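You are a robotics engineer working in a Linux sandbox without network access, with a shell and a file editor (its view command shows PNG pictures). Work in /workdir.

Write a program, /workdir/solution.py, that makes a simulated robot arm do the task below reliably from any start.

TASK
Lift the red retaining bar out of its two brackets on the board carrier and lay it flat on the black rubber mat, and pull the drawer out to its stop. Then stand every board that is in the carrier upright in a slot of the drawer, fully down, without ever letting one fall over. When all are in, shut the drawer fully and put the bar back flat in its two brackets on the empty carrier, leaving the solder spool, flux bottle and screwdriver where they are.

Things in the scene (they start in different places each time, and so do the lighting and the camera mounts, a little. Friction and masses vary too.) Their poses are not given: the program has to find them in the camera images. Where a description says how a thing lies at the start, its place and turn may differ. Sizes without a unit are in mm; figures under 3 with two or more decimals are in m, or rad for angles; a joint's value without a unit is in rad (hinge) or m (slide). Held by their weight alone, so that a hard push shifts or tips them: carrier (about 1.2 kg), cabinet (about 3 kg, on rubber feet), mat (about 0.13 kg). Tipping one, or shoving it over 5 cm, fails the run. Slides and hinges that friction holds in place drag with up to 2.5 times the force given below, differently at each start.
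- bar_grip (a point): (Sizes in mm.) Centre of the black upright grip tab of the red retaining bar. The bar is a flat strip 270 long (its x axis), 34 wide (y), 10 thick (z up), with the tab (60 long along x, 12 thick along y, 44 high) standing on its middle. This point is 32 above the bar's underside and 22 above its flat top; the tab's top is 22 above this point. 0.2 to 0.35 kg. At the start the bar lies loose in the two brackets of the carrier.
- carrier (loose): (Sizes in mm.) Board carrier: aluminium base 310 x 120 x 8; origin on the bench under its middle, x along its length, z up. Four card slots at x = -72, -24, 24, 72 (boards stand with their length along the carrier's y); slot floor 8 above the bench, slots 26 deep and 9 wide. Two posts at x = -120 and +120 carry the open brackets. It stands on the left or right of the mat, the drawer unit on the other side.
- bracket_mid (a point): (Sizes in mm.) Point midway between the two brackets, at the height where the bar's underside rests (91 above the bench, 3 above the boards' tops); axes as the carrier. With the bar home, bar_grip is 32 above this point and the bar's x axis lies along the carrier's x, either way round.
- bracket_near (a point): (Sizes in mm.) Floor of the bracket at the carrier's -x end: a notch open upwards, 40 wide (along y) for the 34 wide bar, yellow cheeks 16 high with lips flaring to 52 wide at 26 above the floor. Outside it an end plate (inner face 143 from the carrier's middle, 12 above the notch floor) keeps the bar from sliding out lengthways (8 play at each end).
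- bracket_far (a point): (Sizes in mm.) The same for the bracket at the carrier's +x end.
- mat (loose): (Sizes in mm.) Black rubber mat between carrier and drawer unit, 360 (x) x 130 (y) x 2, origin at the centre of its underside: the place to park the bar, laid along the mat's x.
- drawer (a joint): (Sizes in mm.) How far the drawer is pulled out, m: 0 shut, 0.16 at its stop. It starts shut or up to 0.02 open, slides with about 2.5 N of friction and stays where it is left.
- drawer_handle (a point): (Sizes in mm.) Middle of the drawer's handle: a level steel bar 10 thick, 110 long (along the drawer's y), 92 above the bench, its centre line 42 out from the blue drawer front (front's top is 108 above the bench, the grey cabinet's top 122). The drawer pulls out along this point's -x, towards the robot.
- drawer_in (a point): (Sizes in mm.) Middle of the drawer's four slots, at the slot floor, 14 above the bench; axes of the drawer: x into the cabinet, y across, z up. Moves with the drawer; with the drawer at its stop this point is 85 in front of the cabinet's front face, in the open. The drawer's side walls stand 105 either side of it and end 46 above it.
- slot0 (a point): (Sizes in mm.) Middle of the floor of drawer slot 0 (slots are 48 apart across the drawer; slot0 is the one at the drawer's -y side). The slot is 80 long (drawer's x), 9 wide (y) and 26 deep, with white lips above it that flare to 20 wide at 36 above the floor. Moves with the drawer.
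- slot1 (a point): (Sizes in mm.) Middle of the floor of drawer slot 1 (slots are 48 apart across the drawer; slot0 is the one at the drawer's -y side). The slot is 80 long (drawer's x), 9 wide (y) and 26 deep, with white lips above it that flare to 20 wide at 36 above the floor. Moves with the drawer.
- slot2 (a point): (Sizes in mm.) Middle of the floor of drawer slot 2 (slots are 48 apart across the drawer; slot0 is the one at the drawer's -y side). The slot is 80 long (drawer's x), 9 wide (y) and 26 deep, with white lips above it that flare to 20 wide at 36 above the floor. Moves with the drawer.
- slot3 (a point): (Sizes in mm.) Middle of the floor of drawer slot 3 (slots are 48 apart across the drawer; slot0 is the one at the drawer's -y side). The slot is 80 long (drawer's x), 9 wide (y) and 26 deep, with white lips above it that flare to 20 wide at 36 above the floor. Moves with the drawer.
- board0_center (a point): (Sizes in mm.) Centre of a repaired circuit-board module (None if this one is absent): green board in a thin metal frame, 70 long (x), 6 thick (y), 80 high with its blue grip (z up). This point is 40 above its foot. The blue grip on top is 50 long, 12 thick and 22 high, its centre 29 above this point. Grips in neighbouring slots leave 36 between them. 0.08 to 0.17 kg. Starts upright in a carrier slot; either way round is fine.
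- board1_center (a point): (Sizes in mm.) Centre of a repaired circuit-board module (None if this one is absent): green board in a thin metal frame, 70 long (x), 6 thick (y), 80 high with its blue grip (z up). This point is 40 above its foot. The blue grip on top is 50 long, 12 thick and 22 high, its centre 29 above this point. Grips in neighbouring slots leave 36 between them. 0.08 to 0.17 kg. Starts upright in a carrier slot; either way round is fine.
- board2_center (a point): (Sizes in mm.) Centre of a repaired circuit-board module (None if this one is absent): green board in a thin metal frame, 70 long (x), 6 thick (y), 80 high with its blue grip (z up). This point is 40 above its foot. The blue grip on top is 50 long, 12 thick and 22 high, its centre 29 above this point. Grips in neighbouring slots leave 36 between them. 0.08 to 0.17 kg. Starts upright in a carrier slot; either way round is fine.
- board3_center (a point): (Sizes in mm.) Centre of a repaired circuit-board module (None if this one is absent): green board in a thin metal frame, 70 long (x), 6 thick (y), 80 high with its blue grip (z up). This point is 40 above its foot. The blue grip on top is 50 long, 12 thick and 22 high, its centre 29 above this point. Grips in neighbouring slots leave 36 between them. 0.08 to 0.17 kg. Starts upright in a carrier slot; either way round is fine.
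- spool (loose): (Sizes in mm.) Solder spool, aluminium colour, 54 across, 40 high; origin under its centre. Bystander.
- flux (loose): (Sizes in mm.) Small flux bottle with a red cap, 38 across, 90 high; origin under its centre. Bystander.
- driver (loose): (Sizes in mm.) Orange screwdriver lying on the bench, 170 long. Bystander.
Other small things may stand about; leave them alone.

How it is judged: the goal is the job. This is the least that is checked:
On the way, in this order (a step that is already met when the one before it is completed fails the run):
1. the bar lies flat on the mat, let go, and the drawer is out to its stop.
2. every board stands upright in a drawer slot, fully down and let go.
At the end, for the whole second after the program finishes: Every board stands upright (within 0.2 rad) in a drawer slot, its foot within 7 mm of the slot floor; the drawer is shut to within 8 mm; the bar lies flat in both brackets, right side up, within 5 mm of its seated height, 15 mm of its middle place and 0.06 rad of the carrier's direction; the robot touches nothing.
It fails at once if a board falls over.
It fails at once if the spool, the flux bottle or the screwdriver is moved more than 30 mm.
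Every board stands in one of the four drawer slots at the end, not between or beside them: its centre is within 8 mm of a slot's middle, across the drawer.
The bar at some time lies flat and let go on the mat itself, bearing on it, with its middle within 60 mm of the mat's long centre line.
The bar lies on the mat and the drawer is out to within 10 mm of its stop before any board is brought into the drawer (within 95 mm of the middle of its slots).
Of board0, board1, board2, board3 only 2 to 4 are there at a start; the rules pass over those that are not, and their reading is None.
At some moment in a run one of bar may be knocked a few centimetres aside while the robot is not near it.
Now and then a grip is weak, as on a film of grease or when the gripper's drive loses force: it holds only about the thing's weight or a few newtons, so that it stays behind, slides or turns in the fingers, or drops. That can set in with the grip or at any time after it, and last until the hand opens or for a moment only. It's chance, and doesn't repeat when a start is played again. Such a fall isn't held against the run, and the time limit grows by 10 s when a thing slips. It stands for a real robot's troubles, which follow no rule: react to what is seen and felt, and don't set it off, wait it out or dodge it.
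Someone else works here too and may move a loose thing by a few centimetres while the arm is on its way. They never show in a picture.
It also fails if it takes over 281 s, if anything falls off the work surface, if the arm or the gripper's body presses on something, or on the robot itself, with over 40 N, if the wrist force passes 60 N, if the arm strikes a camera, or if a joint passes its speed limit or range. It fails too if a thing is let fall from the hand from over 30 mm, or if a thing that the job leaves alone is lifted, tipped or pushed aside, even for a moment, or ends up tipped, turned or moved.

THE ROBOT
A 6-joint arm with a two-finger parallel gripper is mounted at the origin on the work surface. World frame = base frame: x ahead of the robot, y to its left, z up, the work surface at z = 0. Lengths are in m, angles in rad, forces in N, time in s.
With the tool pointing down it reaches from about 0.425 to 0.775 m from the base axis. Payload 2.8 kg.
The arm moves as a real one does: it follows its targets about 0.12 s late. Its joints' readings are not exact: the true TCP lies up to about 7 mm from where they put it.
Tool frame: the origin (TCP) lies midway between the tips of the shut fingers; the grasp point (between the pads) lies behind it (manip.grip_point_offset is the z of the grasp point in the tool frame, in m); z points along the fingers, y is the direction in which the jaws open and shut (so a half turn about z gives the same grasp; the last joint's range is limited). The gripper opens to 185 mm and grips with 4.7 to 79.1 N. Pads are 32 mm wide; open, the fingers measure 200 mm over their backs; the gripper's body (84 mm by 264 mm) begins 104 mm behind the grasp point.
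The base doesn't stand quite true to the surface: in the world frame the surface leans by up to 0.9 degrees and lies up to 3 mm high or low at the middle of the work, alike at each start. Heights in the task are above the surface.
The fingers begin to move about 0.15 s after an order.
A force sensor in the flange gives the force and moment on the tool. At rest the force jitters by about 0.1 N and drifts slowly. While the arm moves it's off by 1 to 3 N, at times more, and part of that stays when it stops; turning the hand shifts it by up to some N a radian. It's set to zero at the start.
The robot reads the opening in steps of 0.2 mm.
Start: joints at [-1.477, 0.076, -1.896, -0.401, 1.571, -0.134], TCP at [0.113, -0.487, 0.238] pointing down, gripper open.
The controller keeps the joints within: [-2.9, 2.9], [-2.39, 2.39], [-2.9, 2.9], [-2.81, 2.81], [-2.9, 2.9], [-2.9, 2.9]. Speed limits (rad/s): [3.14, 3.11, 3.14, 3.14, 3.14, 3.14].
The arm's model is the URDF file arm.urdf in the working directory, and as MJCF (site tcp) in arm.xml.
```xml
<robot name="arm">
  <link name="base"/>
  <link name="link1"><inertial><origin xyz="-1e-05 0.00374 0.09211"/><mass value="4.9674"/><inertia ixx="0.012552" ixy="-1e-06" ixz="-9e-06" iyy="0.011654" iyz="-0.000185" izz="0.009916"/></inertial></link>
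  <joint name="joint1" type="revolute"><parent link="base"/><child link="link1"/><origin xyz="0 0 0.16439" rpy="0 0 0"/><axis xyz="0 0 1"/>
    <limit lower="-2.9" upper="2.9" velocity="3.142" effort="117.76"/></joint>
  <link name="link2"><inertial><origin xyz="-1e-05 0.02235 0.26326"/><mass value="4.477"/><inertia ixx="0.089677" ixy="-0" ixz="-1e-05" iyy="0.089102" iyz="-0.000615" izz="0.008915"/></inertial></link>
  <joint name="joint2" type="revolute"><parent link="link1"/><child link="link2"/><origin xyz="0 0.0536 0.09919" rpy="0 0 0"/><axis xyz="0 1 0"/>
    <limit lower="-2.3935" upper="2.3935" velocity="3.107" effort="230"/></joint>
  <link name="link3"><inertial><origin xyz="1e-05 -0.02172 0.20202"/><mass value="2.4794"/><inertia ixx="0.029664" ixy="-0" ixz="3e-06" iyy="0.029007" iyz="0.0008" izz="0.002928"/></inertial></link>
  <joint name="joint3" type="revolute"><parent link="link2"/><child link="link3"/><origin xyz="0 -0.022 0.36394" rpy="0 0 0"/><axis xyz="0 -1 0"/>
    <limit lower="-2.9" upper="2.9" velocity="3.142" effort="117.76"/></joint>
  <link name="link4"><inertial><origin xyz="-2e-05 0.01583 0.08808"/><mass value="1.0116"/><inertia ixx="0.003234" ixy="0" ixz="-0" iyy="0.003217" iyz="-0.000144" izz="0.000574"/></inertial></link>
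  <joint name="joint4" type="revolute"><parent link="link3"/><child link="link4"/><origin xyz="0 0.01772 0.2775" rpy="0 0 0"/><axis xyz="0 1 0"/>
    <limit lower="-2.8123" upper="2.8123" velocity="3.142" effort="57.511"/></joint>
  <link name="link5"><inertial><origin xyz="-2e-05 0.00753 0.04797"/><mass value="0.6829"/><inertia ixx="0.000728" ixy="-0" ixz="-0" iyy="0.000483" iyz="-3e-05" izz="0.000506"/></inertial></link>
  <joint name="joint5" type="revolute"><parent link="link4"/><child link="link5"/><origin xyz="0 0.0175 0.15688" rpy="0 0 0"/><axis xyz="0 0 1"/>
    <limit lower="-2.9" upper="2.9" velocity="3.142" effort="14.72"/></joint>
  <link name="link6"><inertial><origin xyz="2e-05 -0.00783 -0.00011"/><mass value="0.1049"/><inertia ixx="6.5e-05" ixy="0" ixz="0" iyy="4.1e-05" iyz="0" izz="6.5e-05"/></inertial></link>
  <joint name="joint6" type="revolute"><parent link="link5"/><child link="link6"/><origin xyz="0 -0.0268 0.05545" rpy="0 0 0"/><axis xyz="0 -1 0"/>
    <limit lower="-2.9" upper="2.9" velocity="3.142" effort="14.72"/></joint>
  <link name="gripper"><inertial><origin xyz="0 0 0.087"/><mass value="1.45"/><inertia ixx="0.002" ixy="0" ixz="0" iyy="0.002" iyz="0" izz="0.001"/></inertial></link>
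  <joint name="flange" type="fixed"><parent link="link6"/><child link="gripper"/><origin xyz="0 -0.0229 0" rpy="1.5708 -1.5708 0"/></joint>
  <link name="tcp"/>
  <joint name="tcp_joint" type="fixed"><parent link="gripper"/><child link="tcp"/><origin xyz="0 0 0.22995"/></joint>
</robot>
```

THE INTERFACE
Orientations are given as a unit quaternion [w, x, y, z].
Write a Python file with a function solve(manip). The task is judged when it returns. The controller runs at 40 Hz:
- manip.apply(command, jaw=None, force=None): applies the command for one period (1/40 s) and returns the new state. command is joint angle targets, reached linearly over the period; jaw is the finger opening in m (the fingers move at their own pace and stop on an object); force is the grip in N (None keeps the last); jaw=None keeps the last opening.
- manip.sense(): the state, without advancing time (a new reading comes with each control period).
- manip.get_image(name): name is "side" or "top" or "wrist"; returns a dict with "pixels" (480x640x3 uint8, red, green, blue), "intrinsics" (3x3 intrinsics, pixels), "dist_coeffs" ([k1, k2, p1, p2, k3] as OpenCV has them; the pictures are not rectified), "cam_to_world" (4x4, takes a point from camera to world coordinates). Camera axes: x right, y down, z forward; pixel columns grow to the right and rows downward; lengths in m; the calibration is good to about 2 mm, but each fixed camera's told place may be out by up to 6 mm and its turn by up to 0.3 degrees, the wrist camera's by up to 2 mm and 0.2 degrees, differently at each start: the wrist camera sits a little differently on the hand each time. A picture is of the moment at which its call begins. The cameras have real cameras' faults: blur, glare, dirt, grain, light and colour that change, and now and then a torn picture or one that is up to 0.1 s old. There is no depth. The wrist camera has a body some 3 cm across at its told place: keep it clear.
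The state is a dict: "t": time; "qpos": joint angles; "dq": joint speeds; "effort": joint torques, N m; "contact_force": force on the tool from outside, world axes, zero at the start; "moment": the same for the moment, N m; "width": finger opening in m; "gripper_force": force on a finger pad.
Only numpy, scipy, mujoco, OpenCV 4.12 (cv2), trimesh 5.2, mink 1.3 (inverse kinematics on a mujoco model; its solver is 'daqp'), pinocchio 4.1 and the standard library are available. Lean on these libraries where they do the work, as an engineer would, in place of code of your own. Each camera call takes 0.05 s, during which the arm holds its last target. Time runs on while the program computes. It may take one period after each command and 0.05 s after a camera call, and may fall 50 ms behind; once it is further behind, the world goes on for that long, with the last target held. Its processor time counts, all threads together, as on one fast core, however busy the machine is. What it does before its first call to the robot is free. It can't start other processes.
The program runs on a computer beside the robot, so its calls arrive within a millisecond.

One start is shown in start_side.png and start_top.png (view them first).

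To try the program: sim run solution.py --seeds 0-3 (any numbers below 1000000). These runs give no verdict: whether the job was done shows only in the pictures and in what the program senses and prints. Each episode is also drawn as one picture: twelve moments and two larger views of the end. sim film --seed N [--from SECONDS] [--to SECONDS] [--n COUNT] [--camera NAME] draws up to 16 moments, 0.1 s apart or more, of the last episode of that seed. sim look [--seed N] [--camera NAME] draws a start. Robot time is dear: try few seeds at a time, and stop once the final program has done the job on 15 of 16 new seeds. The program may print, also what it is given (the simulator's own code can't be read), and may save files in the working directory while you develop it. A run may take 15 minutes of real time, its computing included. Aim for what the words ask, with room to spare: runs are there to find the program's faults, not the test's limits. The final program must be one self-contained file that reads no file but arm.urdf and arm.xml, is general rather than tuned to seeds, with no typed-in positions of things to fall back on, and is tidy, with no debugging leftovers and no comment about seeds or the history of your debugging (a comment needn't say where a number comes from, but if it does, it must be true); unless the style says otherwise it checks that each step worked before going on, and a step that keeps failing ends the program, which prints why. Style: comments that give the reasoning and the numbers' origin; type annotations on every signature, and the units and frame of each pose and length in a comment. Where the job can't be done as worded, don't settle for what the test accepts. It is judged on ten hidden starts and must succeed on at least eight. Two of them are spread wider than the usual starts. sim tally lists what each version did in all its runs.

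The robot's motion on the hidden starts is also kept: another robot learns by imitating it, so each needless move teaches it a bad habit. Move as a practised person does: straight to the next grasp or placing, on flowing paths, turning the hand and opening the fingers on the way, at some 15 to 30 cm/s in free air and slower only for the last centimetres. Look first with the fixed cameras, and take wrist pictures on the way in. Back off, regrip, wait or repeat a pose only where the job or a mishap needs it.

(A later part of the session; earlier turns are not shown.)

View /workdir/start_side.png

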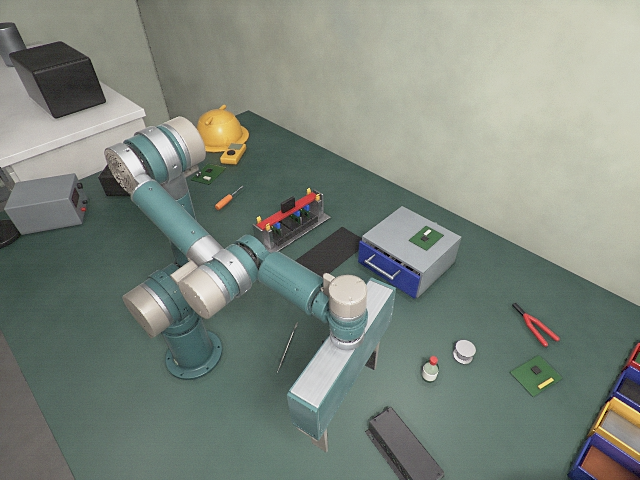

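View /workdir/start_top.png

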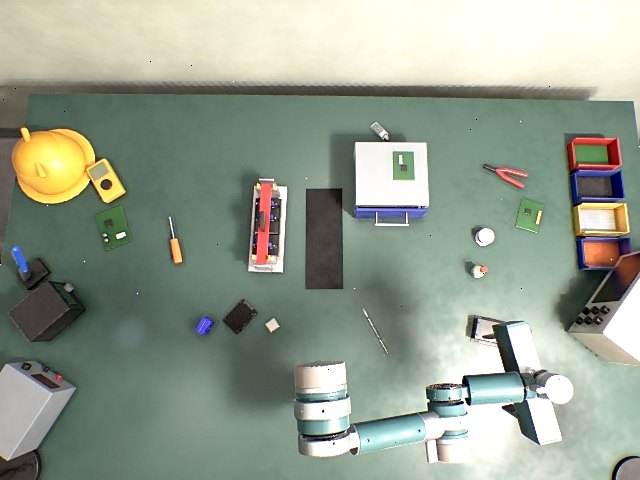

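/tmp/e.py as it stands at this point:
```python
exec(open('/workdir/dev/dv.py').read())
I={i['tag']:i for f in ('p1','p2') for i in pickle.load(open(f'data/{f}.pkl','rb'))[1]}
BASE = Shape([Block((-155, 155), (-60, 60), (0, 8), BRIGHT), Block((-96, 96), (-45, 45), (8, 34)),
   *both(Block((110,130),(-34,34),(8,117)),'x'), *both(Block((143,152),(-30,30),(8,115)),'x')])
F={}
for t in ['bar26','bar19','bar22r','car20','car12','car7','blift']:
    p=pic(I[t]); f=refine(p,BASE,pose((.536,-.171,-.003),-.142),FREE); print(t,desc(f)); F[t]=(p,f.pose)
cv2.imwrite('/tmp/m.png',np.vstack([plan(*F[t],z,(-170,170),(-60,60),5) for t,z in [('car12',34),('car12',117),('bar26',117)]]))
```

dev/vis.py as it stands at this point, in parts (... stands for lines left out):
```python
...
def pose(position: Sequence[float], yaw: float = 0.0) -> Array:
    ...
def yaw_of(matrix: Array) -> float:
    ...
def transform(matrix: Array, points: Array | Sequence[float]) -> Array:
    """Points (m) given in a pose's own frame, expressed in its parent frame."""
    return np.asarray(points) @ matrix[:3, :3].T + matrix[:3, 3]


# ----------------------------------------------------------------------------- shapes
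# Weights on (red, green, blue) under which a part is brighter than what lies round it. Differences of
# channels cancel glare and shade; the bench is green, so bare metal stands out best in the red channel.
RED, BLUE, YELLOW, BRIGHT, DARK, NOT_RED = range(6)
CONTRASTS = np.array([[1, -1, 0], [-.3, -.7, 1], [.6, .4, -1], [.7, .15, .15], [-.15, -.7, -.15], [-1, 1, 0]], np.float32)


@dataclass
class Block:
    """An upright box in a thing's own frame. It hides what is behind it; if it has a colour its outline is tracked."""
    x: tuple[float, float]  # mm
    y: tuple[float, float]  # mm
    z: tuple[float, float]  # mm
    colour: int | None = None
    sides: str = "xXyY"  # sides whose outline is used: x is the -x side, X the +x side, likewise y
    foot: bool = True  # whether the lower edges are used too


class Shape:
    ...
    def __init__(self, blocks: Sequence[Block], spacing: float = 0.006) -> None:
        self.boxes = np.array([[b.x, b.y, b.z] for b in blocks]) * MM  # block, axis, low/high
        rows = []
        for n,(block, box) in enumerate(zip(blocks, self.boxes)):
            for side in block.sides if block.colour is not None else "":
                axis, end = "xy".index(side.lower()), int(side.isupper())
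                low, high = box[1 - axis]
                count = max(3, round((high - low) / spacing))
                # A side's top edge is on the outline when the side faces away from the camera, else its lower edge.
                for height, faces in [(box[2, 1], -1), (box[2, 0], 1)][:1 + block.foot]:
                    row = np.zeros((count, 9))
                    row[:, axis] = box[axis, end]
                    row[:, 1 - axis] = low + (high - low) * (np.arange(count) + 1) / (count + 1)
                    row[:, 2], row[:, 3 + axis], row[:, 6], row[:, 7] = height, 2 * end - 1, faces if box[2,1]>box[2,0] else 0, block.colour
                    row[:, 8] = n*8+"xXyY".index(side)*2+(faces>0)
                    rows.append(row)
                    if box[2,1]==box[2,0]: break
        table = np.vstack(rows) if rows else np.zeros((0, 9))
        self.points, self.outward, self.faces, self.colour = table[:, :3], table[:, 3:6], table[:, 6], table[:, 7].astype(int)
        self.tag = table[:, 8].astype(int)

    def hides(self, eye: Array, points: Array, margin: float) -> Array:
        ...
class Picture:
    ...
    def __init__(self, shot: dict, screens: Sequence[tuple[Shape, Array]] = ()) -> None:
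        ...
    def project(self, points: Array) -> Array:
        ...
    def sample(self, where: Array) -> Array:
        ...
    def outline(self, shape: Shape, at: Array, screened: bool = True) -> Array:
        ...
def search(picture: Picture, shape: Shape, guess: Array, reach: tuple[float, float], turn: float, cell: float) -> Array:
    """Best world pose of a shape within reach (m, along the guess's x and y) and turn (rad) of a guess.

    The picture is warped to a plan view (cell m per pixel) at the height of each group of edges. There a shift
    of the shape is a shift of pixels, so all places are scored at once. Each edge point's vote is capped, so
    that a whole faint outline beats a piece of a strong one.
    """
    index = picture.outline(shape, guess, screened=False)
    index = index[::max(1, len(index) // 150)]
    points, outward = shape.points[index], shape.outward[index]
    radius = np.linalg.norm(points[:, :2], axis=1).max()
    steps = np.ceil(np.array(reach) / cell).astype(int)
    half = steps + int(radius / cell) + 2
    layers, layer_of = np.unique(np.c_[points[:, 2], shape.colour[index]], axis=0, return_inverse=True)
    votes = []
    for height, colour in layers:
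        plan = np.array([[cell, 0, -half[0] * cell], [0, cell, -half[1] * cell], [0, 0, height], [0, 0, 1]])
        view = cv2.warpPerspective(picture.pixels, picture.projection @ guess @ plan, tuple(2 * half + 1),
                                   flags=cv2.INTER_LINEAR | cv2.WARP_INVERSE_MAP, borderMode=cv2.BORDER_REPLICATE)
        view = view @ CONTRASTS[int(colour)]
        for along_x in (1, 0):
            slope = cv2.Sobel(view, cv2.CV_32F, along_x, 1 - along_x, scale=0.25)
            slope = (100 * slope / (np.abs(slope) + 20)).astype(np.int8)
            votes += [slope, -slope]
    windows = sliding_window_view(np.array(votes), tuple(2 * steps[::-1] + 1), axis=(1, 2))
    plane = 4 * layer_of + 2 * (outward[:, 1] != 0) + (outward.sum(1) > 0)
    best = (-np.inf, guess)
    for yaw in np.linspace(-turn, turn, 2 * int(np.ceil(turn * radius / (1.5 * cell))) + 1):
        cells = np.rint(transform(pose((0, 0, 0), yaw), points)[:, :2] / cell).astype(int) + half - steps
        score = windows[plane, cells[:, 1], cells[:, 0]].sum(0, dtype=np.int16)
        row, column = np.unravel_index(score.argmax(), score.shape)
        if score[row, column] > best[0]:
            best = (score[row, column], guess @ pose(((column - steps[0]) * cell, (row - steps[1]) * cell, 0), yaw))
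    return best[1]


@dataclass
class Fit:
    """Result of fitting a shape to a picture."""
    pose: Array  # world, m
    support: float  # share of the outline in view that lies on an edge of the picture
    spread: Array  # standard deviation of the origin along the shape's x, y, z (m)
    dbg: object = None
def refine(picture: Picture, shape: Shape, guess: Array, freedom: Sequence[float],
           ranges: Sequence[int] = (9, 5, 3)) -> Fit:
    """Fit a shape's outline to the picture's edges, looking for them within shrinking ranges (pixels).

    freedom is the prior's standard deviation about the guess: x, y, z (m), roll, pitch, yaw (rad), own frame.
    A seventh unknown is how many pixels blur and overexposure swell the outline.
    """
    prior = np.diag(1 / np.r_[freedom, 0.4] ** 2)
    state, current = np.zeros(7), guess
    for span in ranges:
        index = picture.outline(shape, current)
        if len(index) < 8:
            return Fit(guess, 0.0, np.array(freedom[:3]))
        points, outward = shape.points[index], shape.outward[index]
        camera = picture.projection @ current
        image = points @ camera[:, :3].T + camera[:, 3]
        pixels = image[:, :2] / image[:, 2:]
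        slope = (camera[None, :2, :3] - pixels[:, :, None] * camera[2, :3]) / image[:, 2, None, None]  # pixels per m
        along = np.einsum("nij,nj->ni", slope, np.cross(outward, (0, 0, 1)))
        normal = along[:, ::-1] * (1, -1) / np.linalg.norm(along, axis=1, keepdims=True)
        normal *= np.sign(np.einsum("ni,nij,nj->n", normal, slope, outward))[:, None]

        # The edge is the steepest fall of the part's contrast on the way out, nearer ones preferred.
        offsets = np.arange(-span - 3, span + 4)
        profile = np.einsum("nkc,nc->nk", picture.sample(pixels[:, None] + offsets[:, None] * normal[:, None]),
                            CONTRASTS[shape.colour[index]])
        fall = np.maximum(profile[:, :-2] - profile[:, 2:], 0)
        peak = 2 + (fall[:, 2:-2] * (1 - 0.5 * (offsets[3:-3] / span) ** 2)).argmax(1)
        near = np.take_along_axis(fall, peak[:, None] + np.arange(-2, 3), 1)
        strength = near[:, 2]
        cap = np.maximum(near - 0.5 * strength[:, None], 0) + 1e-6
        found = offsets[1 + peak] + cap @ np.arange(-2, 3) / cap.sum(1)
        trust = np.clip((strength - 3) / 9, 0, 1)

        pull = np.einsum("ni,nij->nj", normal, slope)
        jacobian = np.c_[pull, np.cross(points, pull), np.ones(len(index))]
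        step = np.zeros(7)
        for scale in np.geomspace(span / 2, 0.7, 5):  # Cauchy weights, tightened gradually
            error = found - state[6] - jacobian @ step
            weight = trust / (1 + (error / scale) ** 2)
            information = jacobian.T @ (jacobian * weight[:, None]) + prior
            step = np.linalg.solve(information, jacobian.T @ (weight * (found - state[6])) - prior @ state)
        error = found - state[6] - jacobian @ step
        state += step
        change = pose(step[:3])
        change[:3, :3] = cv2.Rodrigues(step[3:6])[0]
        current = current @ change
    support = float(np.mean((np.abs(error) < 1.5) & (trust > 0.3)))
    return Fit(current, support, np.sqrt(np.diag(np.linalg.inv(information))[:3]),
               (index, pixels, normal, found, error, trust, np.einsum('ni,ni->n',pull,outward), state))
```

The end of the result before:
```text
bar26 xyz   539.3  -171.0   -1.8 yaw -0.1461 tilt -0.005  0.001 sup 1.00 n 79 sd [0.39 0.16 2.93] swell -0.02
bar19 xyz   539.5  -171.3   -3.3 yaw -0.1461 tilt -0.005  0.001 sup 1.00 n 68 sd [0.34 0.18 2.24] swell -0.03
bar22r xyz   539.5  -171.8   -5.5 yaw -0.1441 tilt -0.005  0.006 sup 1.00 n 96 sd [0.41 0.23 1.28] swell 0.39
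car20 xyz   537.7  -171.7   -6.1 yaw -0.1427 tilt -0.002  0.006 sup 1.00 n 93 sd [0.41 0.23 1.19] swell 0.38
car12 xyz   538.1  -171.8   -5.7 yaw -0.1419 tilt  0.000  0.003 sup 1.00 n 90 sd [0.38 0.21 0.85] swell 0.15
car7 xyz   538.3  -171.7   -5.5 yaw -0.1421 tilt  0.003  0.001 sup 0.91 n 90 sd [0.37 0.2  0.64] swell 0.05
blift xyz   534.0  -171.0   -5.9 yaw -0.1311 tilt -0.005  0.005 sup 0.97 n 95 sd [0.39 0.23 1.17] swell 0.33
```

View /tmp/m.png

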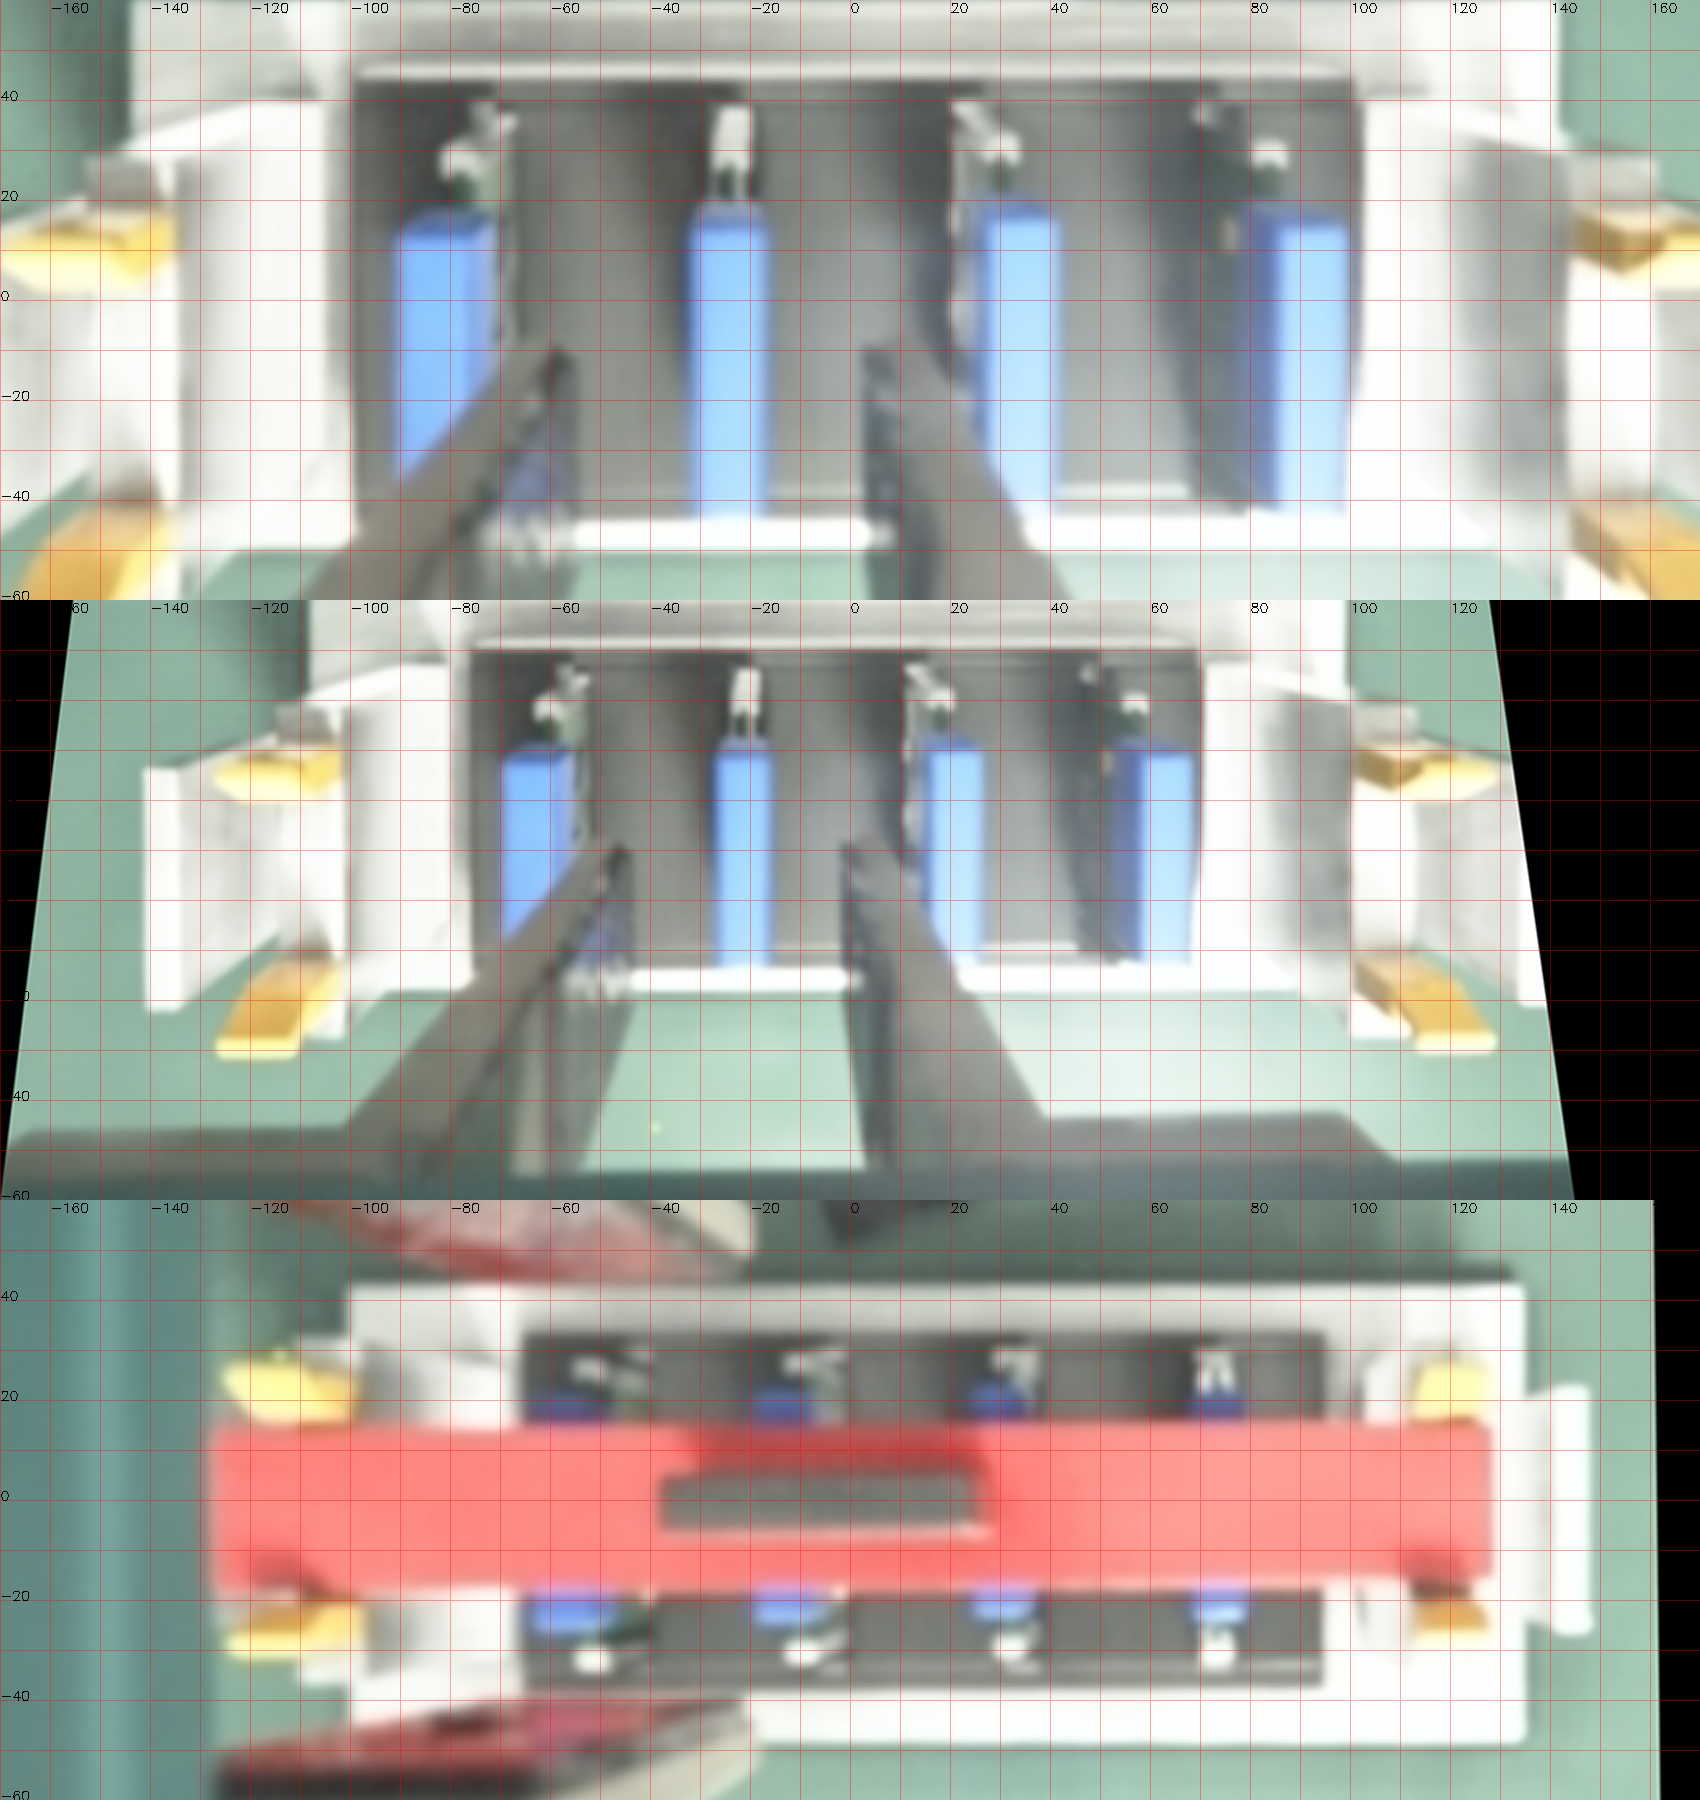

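```bash
cd /workdir; cat > /tmp/e.py <<'E'
exec(open('/workdir/dev/dv.py').read())
I={i['tag']:i for f in ('p1','p2') for i in pickle.load(open(f'data/{f}.pkl','rb'))[1]}
LIPS=[b for y in PITCH for b in (Block((-40,40),(y+8,y+12.5),(51,51),BRIGHT,'xXY'),Block((-40,40),(y-12.5,y-8),(51,51),BRIGHT,'xXy'))]
S=Shape(LIPS)
F={}
for t in ['hopenup','dr20r','dr20','dr14']:
    p=pic(I[t]); f=refine(p,S,pose((.459,.408,.002),.068),(.01,.01,.01,.004,.004,.1),(5,3,3)); print(t,desc(f)); F[t]=(p,f.pose)
cv2.imwrite('/tmp/m.png',mont([plan(*F[t],z,(-150,110),(-130,130),4) for t,z in [('dr20r',108),('dr20',108),('hopenup',92),('dr20',122)]],2))
E
python /tmp/e.py
```

View /tmp/m.png

```text
hopenup xyz   459.6   407.3   -1.1 yaw  0.0693 tilt  0.001 -0.002 sup 0.91 n 152 sd [0.29 0.23 0.53] swell 1.03
dr20r xyz   459.6   408.0   -0.1 yaw  0.0693 tilt  0.000 -0.003 sup 1.00 n 135 sd [0.23 0.23 0.56] swell 0.72
dr20 xyz   459.7   408.7    0.2 yaw  0.0672 tilt  0.001 -0.002 sup 1.00 n 138 sd [0.24 0.18 0.51] swell 0.74
dr14 xyz   459.7   408.6    0.1 yaw  0.0680 tilt  0.002 -0.003 sup 1.00 n 127 sd [0.23 0.16 0.37] swell 0.67
```

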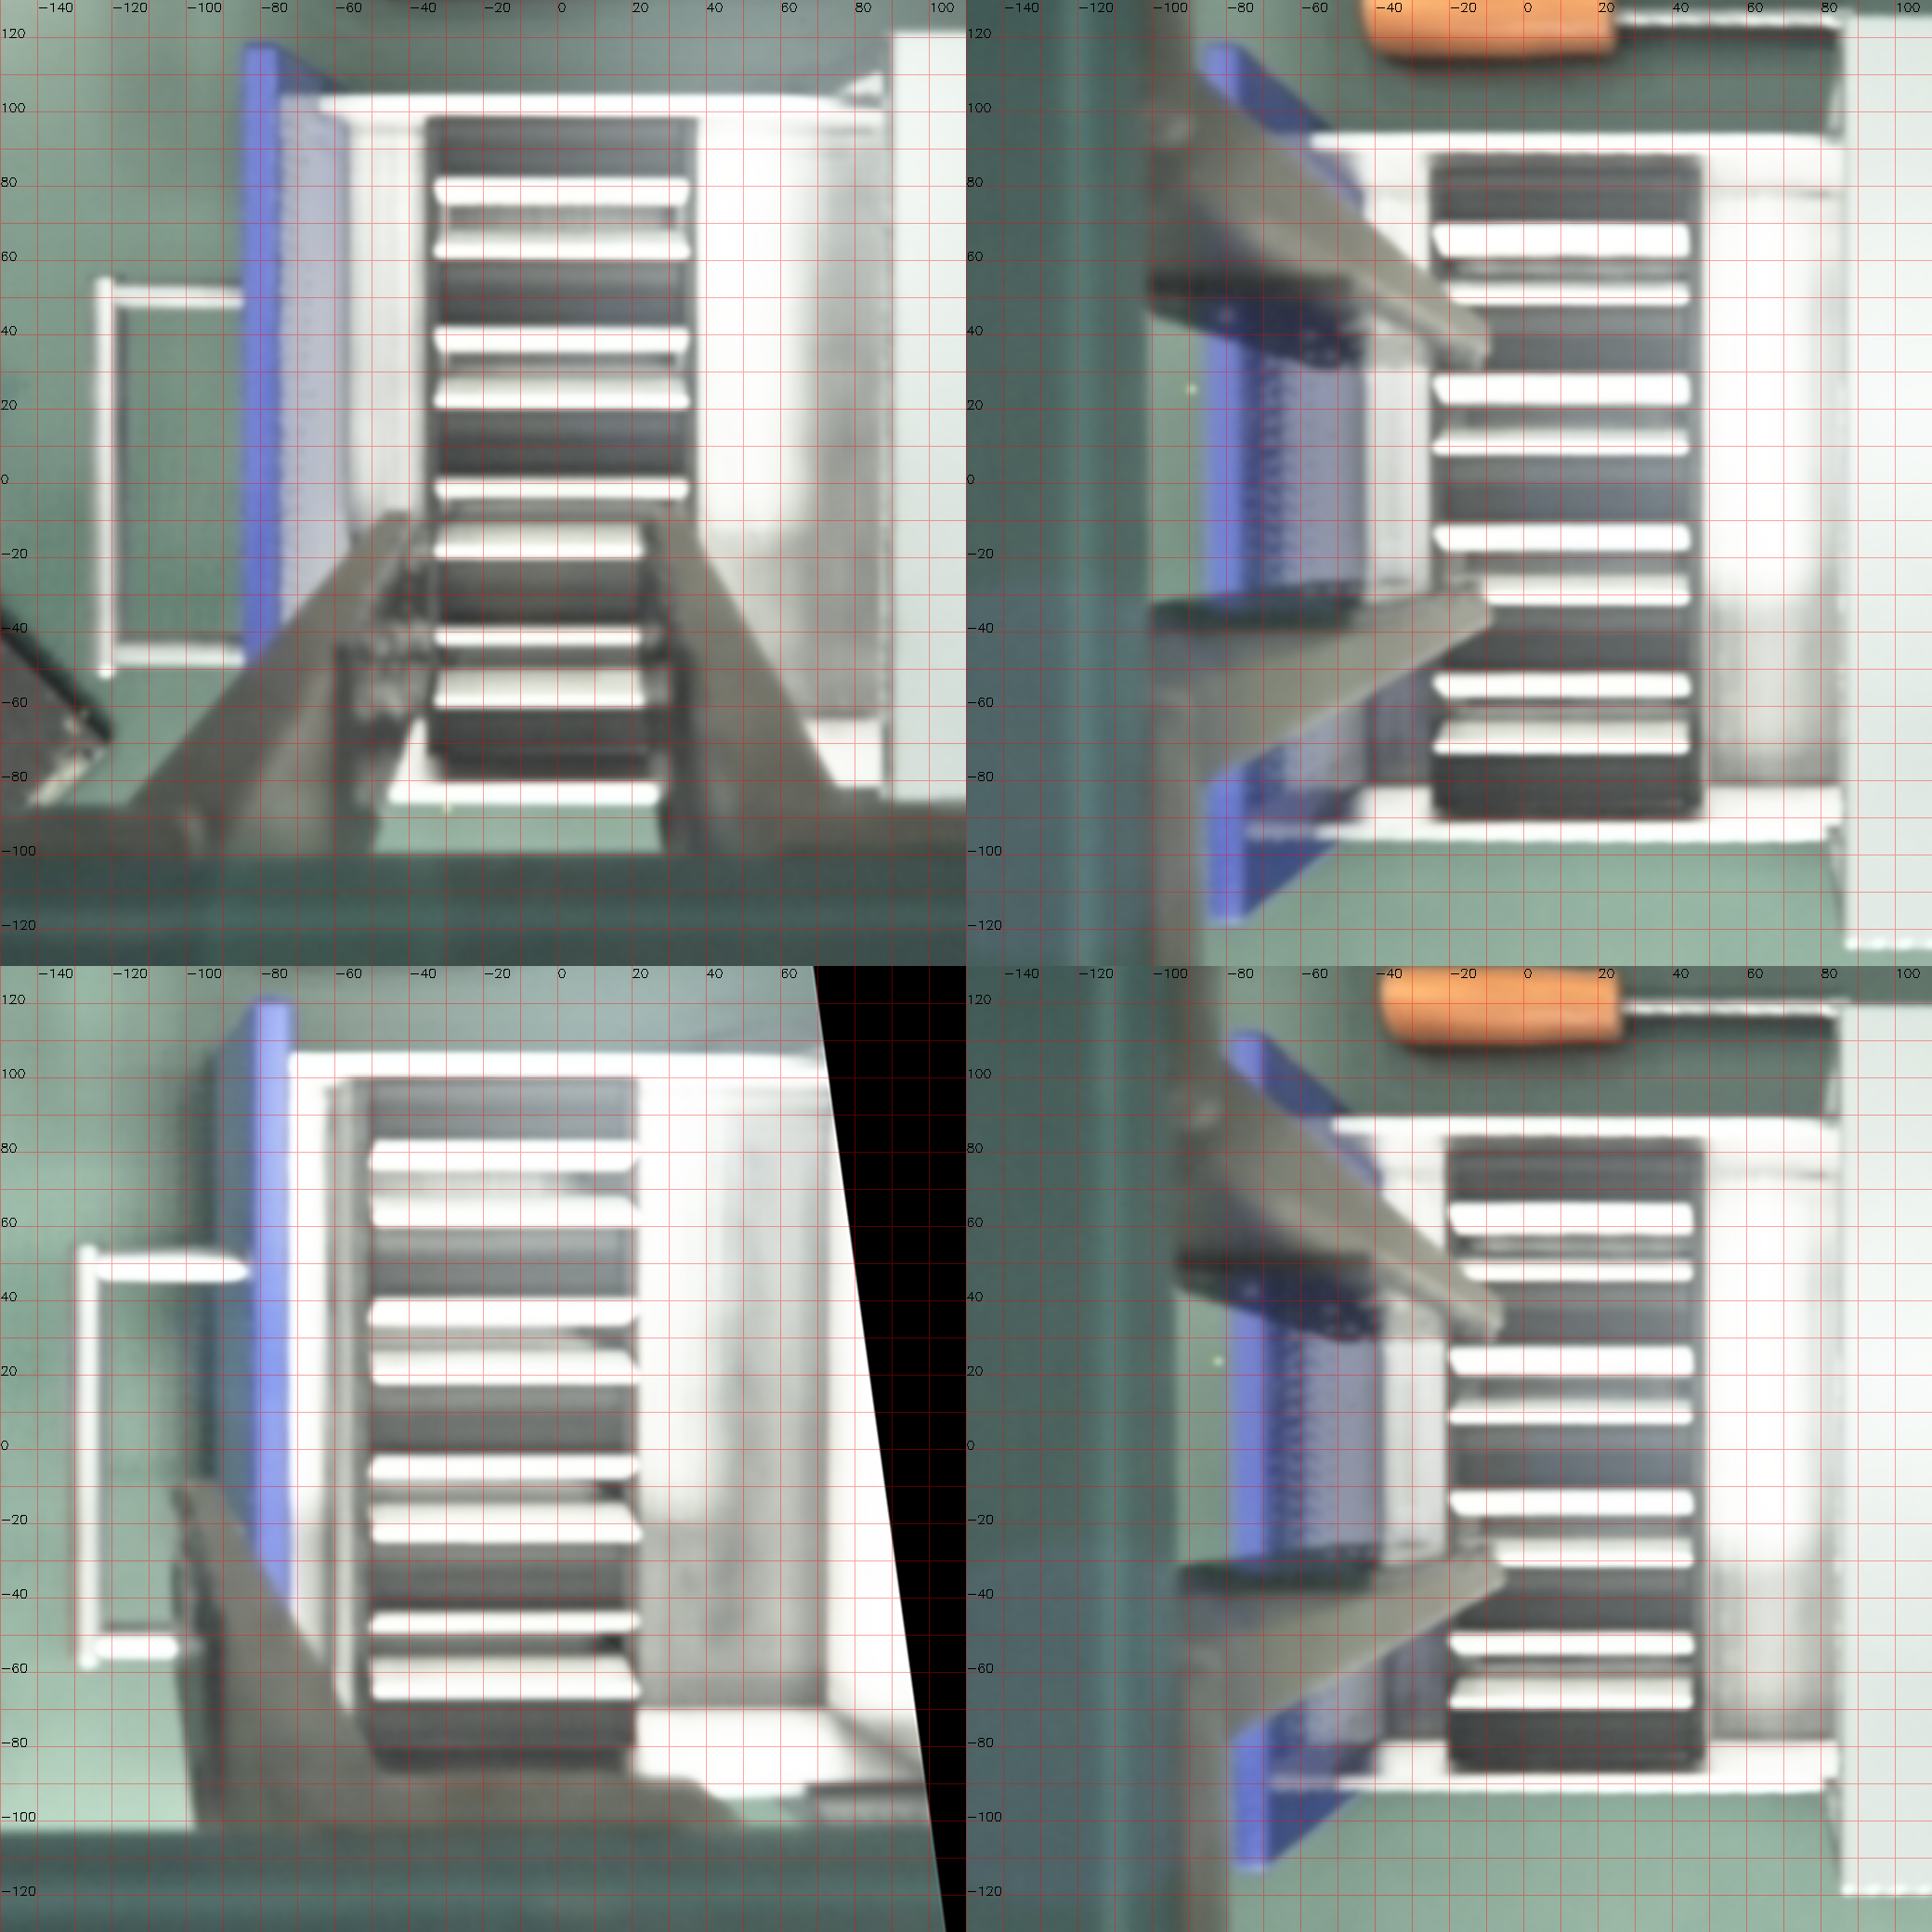

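```bash
cd /workdir; python - <<'E'
s=open('dev/vis.py').read()
s=s.replace('''    foot: bool = True  # whether the lower edges are used too
''','''    foot: bool = True  # whether the lower edges are used too
    slides: bool = False  # whether it can slide along x against the rest of the thing
''')
s=s.replace("np.zeros((count, 9))","np.zeros((count, 10))").replace("np.zeros((0, 9))","np.zeros((0, 10))").replace("                    rows.append(row)","                    row[:, 9] = block.slides\n                    rows.append(row)").replace("        self.tag =","        self.slides = table[:, 9]\n        self.tag =")
s=s.replace("    dbg: object","    slide: float = 0.0\n    dbg: object")
s=s.replace("np.r_[freedom, 0.4]","np.r_[freedom, 0.4, 0.006]").replace("np.zeros(7)","np.zeros(8)")
s=s.replace("points, outward = shape.points[index], shape.outward[index]\n        camera","points, outward = shape.points[index] + np.outer(shape.slides[index], (state[7], 0, 0)), shape.outward[index]\n        camera")
s=s.replace("np.ones(len(index))]","np.ones(len(index)), pull[:, 0] * shape.slides[index]]").replace("[:3]),\n               (index","[:3]), state[7],\n               (index")
open('dev/vis.py','w').write(s)
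s=open('dev/shapes.py').read()
s=s[:s.index('CARRIER =')]+'''CARRIER = Shape([Block((-155, 155), (-60, 60), (0, 8), BRIGHT), Block((-100, 100), (-44, 44), (8, 34), DARK, foot=False),
   *both(Block((112,128),(-33,33),(8,91)),'x'), *both(Block((143,149),(-25,25),(8,103)),'x'),
   *both(Block((112,128),(26,29),(118,118),YELLOW,'xXY'),'xy')])
GRIP = Shape([Block((-25,25),(-6,6),(58,80),BLUE)],.002)
def unit(opening):
    face=opening*1000-75
    blocks=[Block((-85,-77),(-118,118),(8,108),BLUE), Block((face,face+220),(-120,120),(122,122),BRIGHT,slides=True), Block((face,face+220),(-120,120),(0,121)),
       *both(Block((-120,-88),(46.5,53.5),(92,92),BRIGHT,'yY'),'y'), Block((-131,-123),(-55,55),(92,92),BRIGHT,'xX')]
    if opening>.1:
        blocks+=[b for y in PITCH for b in (Block((-40,40),(y+8,y+13),(51,51),BRIGHT,'xXY'),Block((-40,40),(y-13,y-8),(51,51),BRIGHT,'xXy'))]
        blocks+=[Block((-44,44),(-100,100),(14,40),DARK,'xX',foot=False),*both(Block((-70,face-5),(105,109),(60,60),BRIGHT,'Y'),'y')]
    return Shape(blocks,.008)
'''+s[s.index('def hand'):]
open('dev/shapes.py','w').write(s)
E
cat > /tmp/f.py <<'E'
exec(open('/workdir/dev/dv.py').read())
out=[]
TF=(.03,.03,.002,.003,.003,.1)
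for fn in sorted(glob.glob('data/top_*.pkl')):
    d=pickle.load(open(fn,'rb')); t0=time.process_time()
    p=Picture(d[0])
    def find(S,z,x=.62):
        return refine(p,S,search(p,S,pose((x,0,z)),(.3,.56),.7,.005),TF,(4,3,2))
    b=find(BAR,.091); m=find(MAT,0); S=unit(.01); c=find(S,0,.68)
    p.screens=[(BAR,b.pose)]
    k=refine(p,CARRIER,b.pose@pose((0,0,-.091)),TF,(4,3,2))
    h=transform(c.pose,(-.127-.15+c.slide,0,0))
    print(fn[9:16],' | '.join('%4.0f %4.0f %5.2f s%.2f'%(*f.pose[:2,3]*1000,yaw_of(f.pose),f.support) for f in (b,k,m,c)),'open %.0f'%(10+c.slide*1000),'rh %.0f'%(np.hypot(*h[:2])*1000),'%.2fs'%(time.process_time()-t0))
    out.append(draw(p,[b,k,m,c],2)[200:660,260:960])
cv2.imwrite('/tmp/m.png',mont(out[:12],3));cv2.imwrite('/tmp/m2.png',mont(out[12:],3))
E
python /tmp/f.py
```

View /tmp/m.png

```text
2156924  457  368 -0.07 s0.90 |  458  368 -0.08 s0.94 |  504   99  0.14 s1.00 |  616 -122  0.10 s0.99 open 1 rh 364 0.20s
2188933  474  310  0.13 s0.91 |  470  311  0.13 s0.97 |  615  114  0.26 s1.00 |  574 -195 -0.03 s1.00 open 16 rh 356 0.59s
2199488  511 -301 -0.12 s0.99 |  509 -300 -0.13 s0.91 |  670   -2 -0.04 s1.00 |  649  318 -0.11 s0.98 open 16 rh 514 0.20s
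2233996  497  301  0.04 s0.90 |  498  303  0.04 s0.94 |  642  109  0.02 s1.00 |  612 -162  0.10 s0.97 open 12 rh 387 0.85s
2258530  428 -351 -0.13 s0.85 |  430 -350 -0.14 s0.92 |  639  -13 -0.29 s1.00 |  572  226 -0.11 s0.86 open 0 rh 385 0.19s
2263110  541 -162 -0.14 s0.98 |  536 -158 -0.14 s0.98 |  697    5 -0.25 s1.00 |  675  299 -0.05 s0.99 open 2 rh 501 0.43s
2288482  553  201 -0.07 s0.96 |  546  201 -0.07 s0.98 |  621   50  0.03 s1.00 |  647 -241 -0.14 s1.00 open 2 rh 416 0.50s
2292584  505  353  0.08 s0.88 |  501  353  0.08 s0.93 |  447  -75 -0.00 s1.00 |  613 -292  0.12 s1.00 open -1 rh 463 0.40s
2298027  520  193 -0.05 s0.93 |  518  193 -0.05 s0.97 |  560    9  0.01 s1.00 |  605 -338  0.10 s1.00 open 17 rh 496 0.20s
2303217  538 -287 -0.12 s0.95 |  537 -285 -0.13 s0.97 |  526 -114  0.03 s1.00 |  728  153 -0.14 s0.88 open 7 rh 490 0.35s
2384824  544  245 -0.10 s0.91 |  547  247 -0.10 s0.96 |  604  -31 -0.23 s1.00 |  609 -359 -0.12 s0.99 open 13 rh 469 0.35s
2395474  514  384 -0.13 s0.90 |  510  385 -0.12 s0.96 |  649   49  0.24 s1.00 |  702 -191  0.02 s1.00 open 11 rh 469 0.34s
2409100  483  368 -0.01 s0.90 |  487  368  0.01 s0.93 |  508   56 -0.08 s1.00 |  592 -385 -0.12 s0.96 open 12 rh 474 0.17s
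2416375  519 -331 -0.12 s0.87 |  520 -329 -0.12 s0.93 |  663   10 -0.01 s1.00 |  628  324 -0.09 s0.96 open 3 rh 492 0.36s
2433513  565  189  0.02 s0.99 |  562  190  0.03 s0.97 |  475   50  0.03 s0.88 |  604 -196 -0.10 s0.98 open 9 rh 368 0.34s
2500485  515  271  0.11 s0.93 |  511  271  0.11 s0.97 |  680  111 -0.13 s1.00 |  705 -247  0.07 s1.00 open 4 rh 499 0.27s
2507347  447 -356 -0.13 s0.81 |  450 -355 -0.13 s0.95 |  520  -82 -0.16 s1.00 |  607  208 -0.12 s0.95 open 6 rh 408 0.20s
2508469  482 -350  0.09 s0.90 |  485 -349  0.08 s0.94 |  612  -57 -0.28 s1.00 |  698  250 -0.04 s0.87 open 6 rh 494 0.17s
2512662  560  135  0.01 s1.00 |  564  136  0.01 s0.98 |  565  -27  0.15 s1.00 |  616 -251  0.15 s0.98 open 11 rh 450 0.39s
2524663  431  309 -0.13 s0.90 |  430  309 -0.13 s0.97 |  601   82  0.14 s1.00 |  672 -147  0.01 s0.99 open 11 rh 424 0.47s
2531794  519  277 -0.07 s0.85 |  520  278 -0.07 s0.97 |  641   51  0.01 s1.00 |  622 -169 -0.15 s1.00 open -1 rh 360 0.20s
2556982  516 -201 -0.11 s1.00 |  513 -200 -0.11 s0.95 |  655  104  0.08 s1.00 |  652  343  0.09 s0.99 open 2 rh 486 0.41s
2560144  502 -295 -0.04 s0.94 |  497 -294 -0.04 s0.97 |  624 -126 -0.03 s1.00 |  646  284 -0.05 s0.95 open 9 rh 475 0.43s
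2569072  462 -344 -0.04 s0.82 |  457 -344 -0.04 s0.91 |  484  -33  0.01 s1.00 |  685  207  0.03 s0.99 open 11 rh 456 0.43s
```

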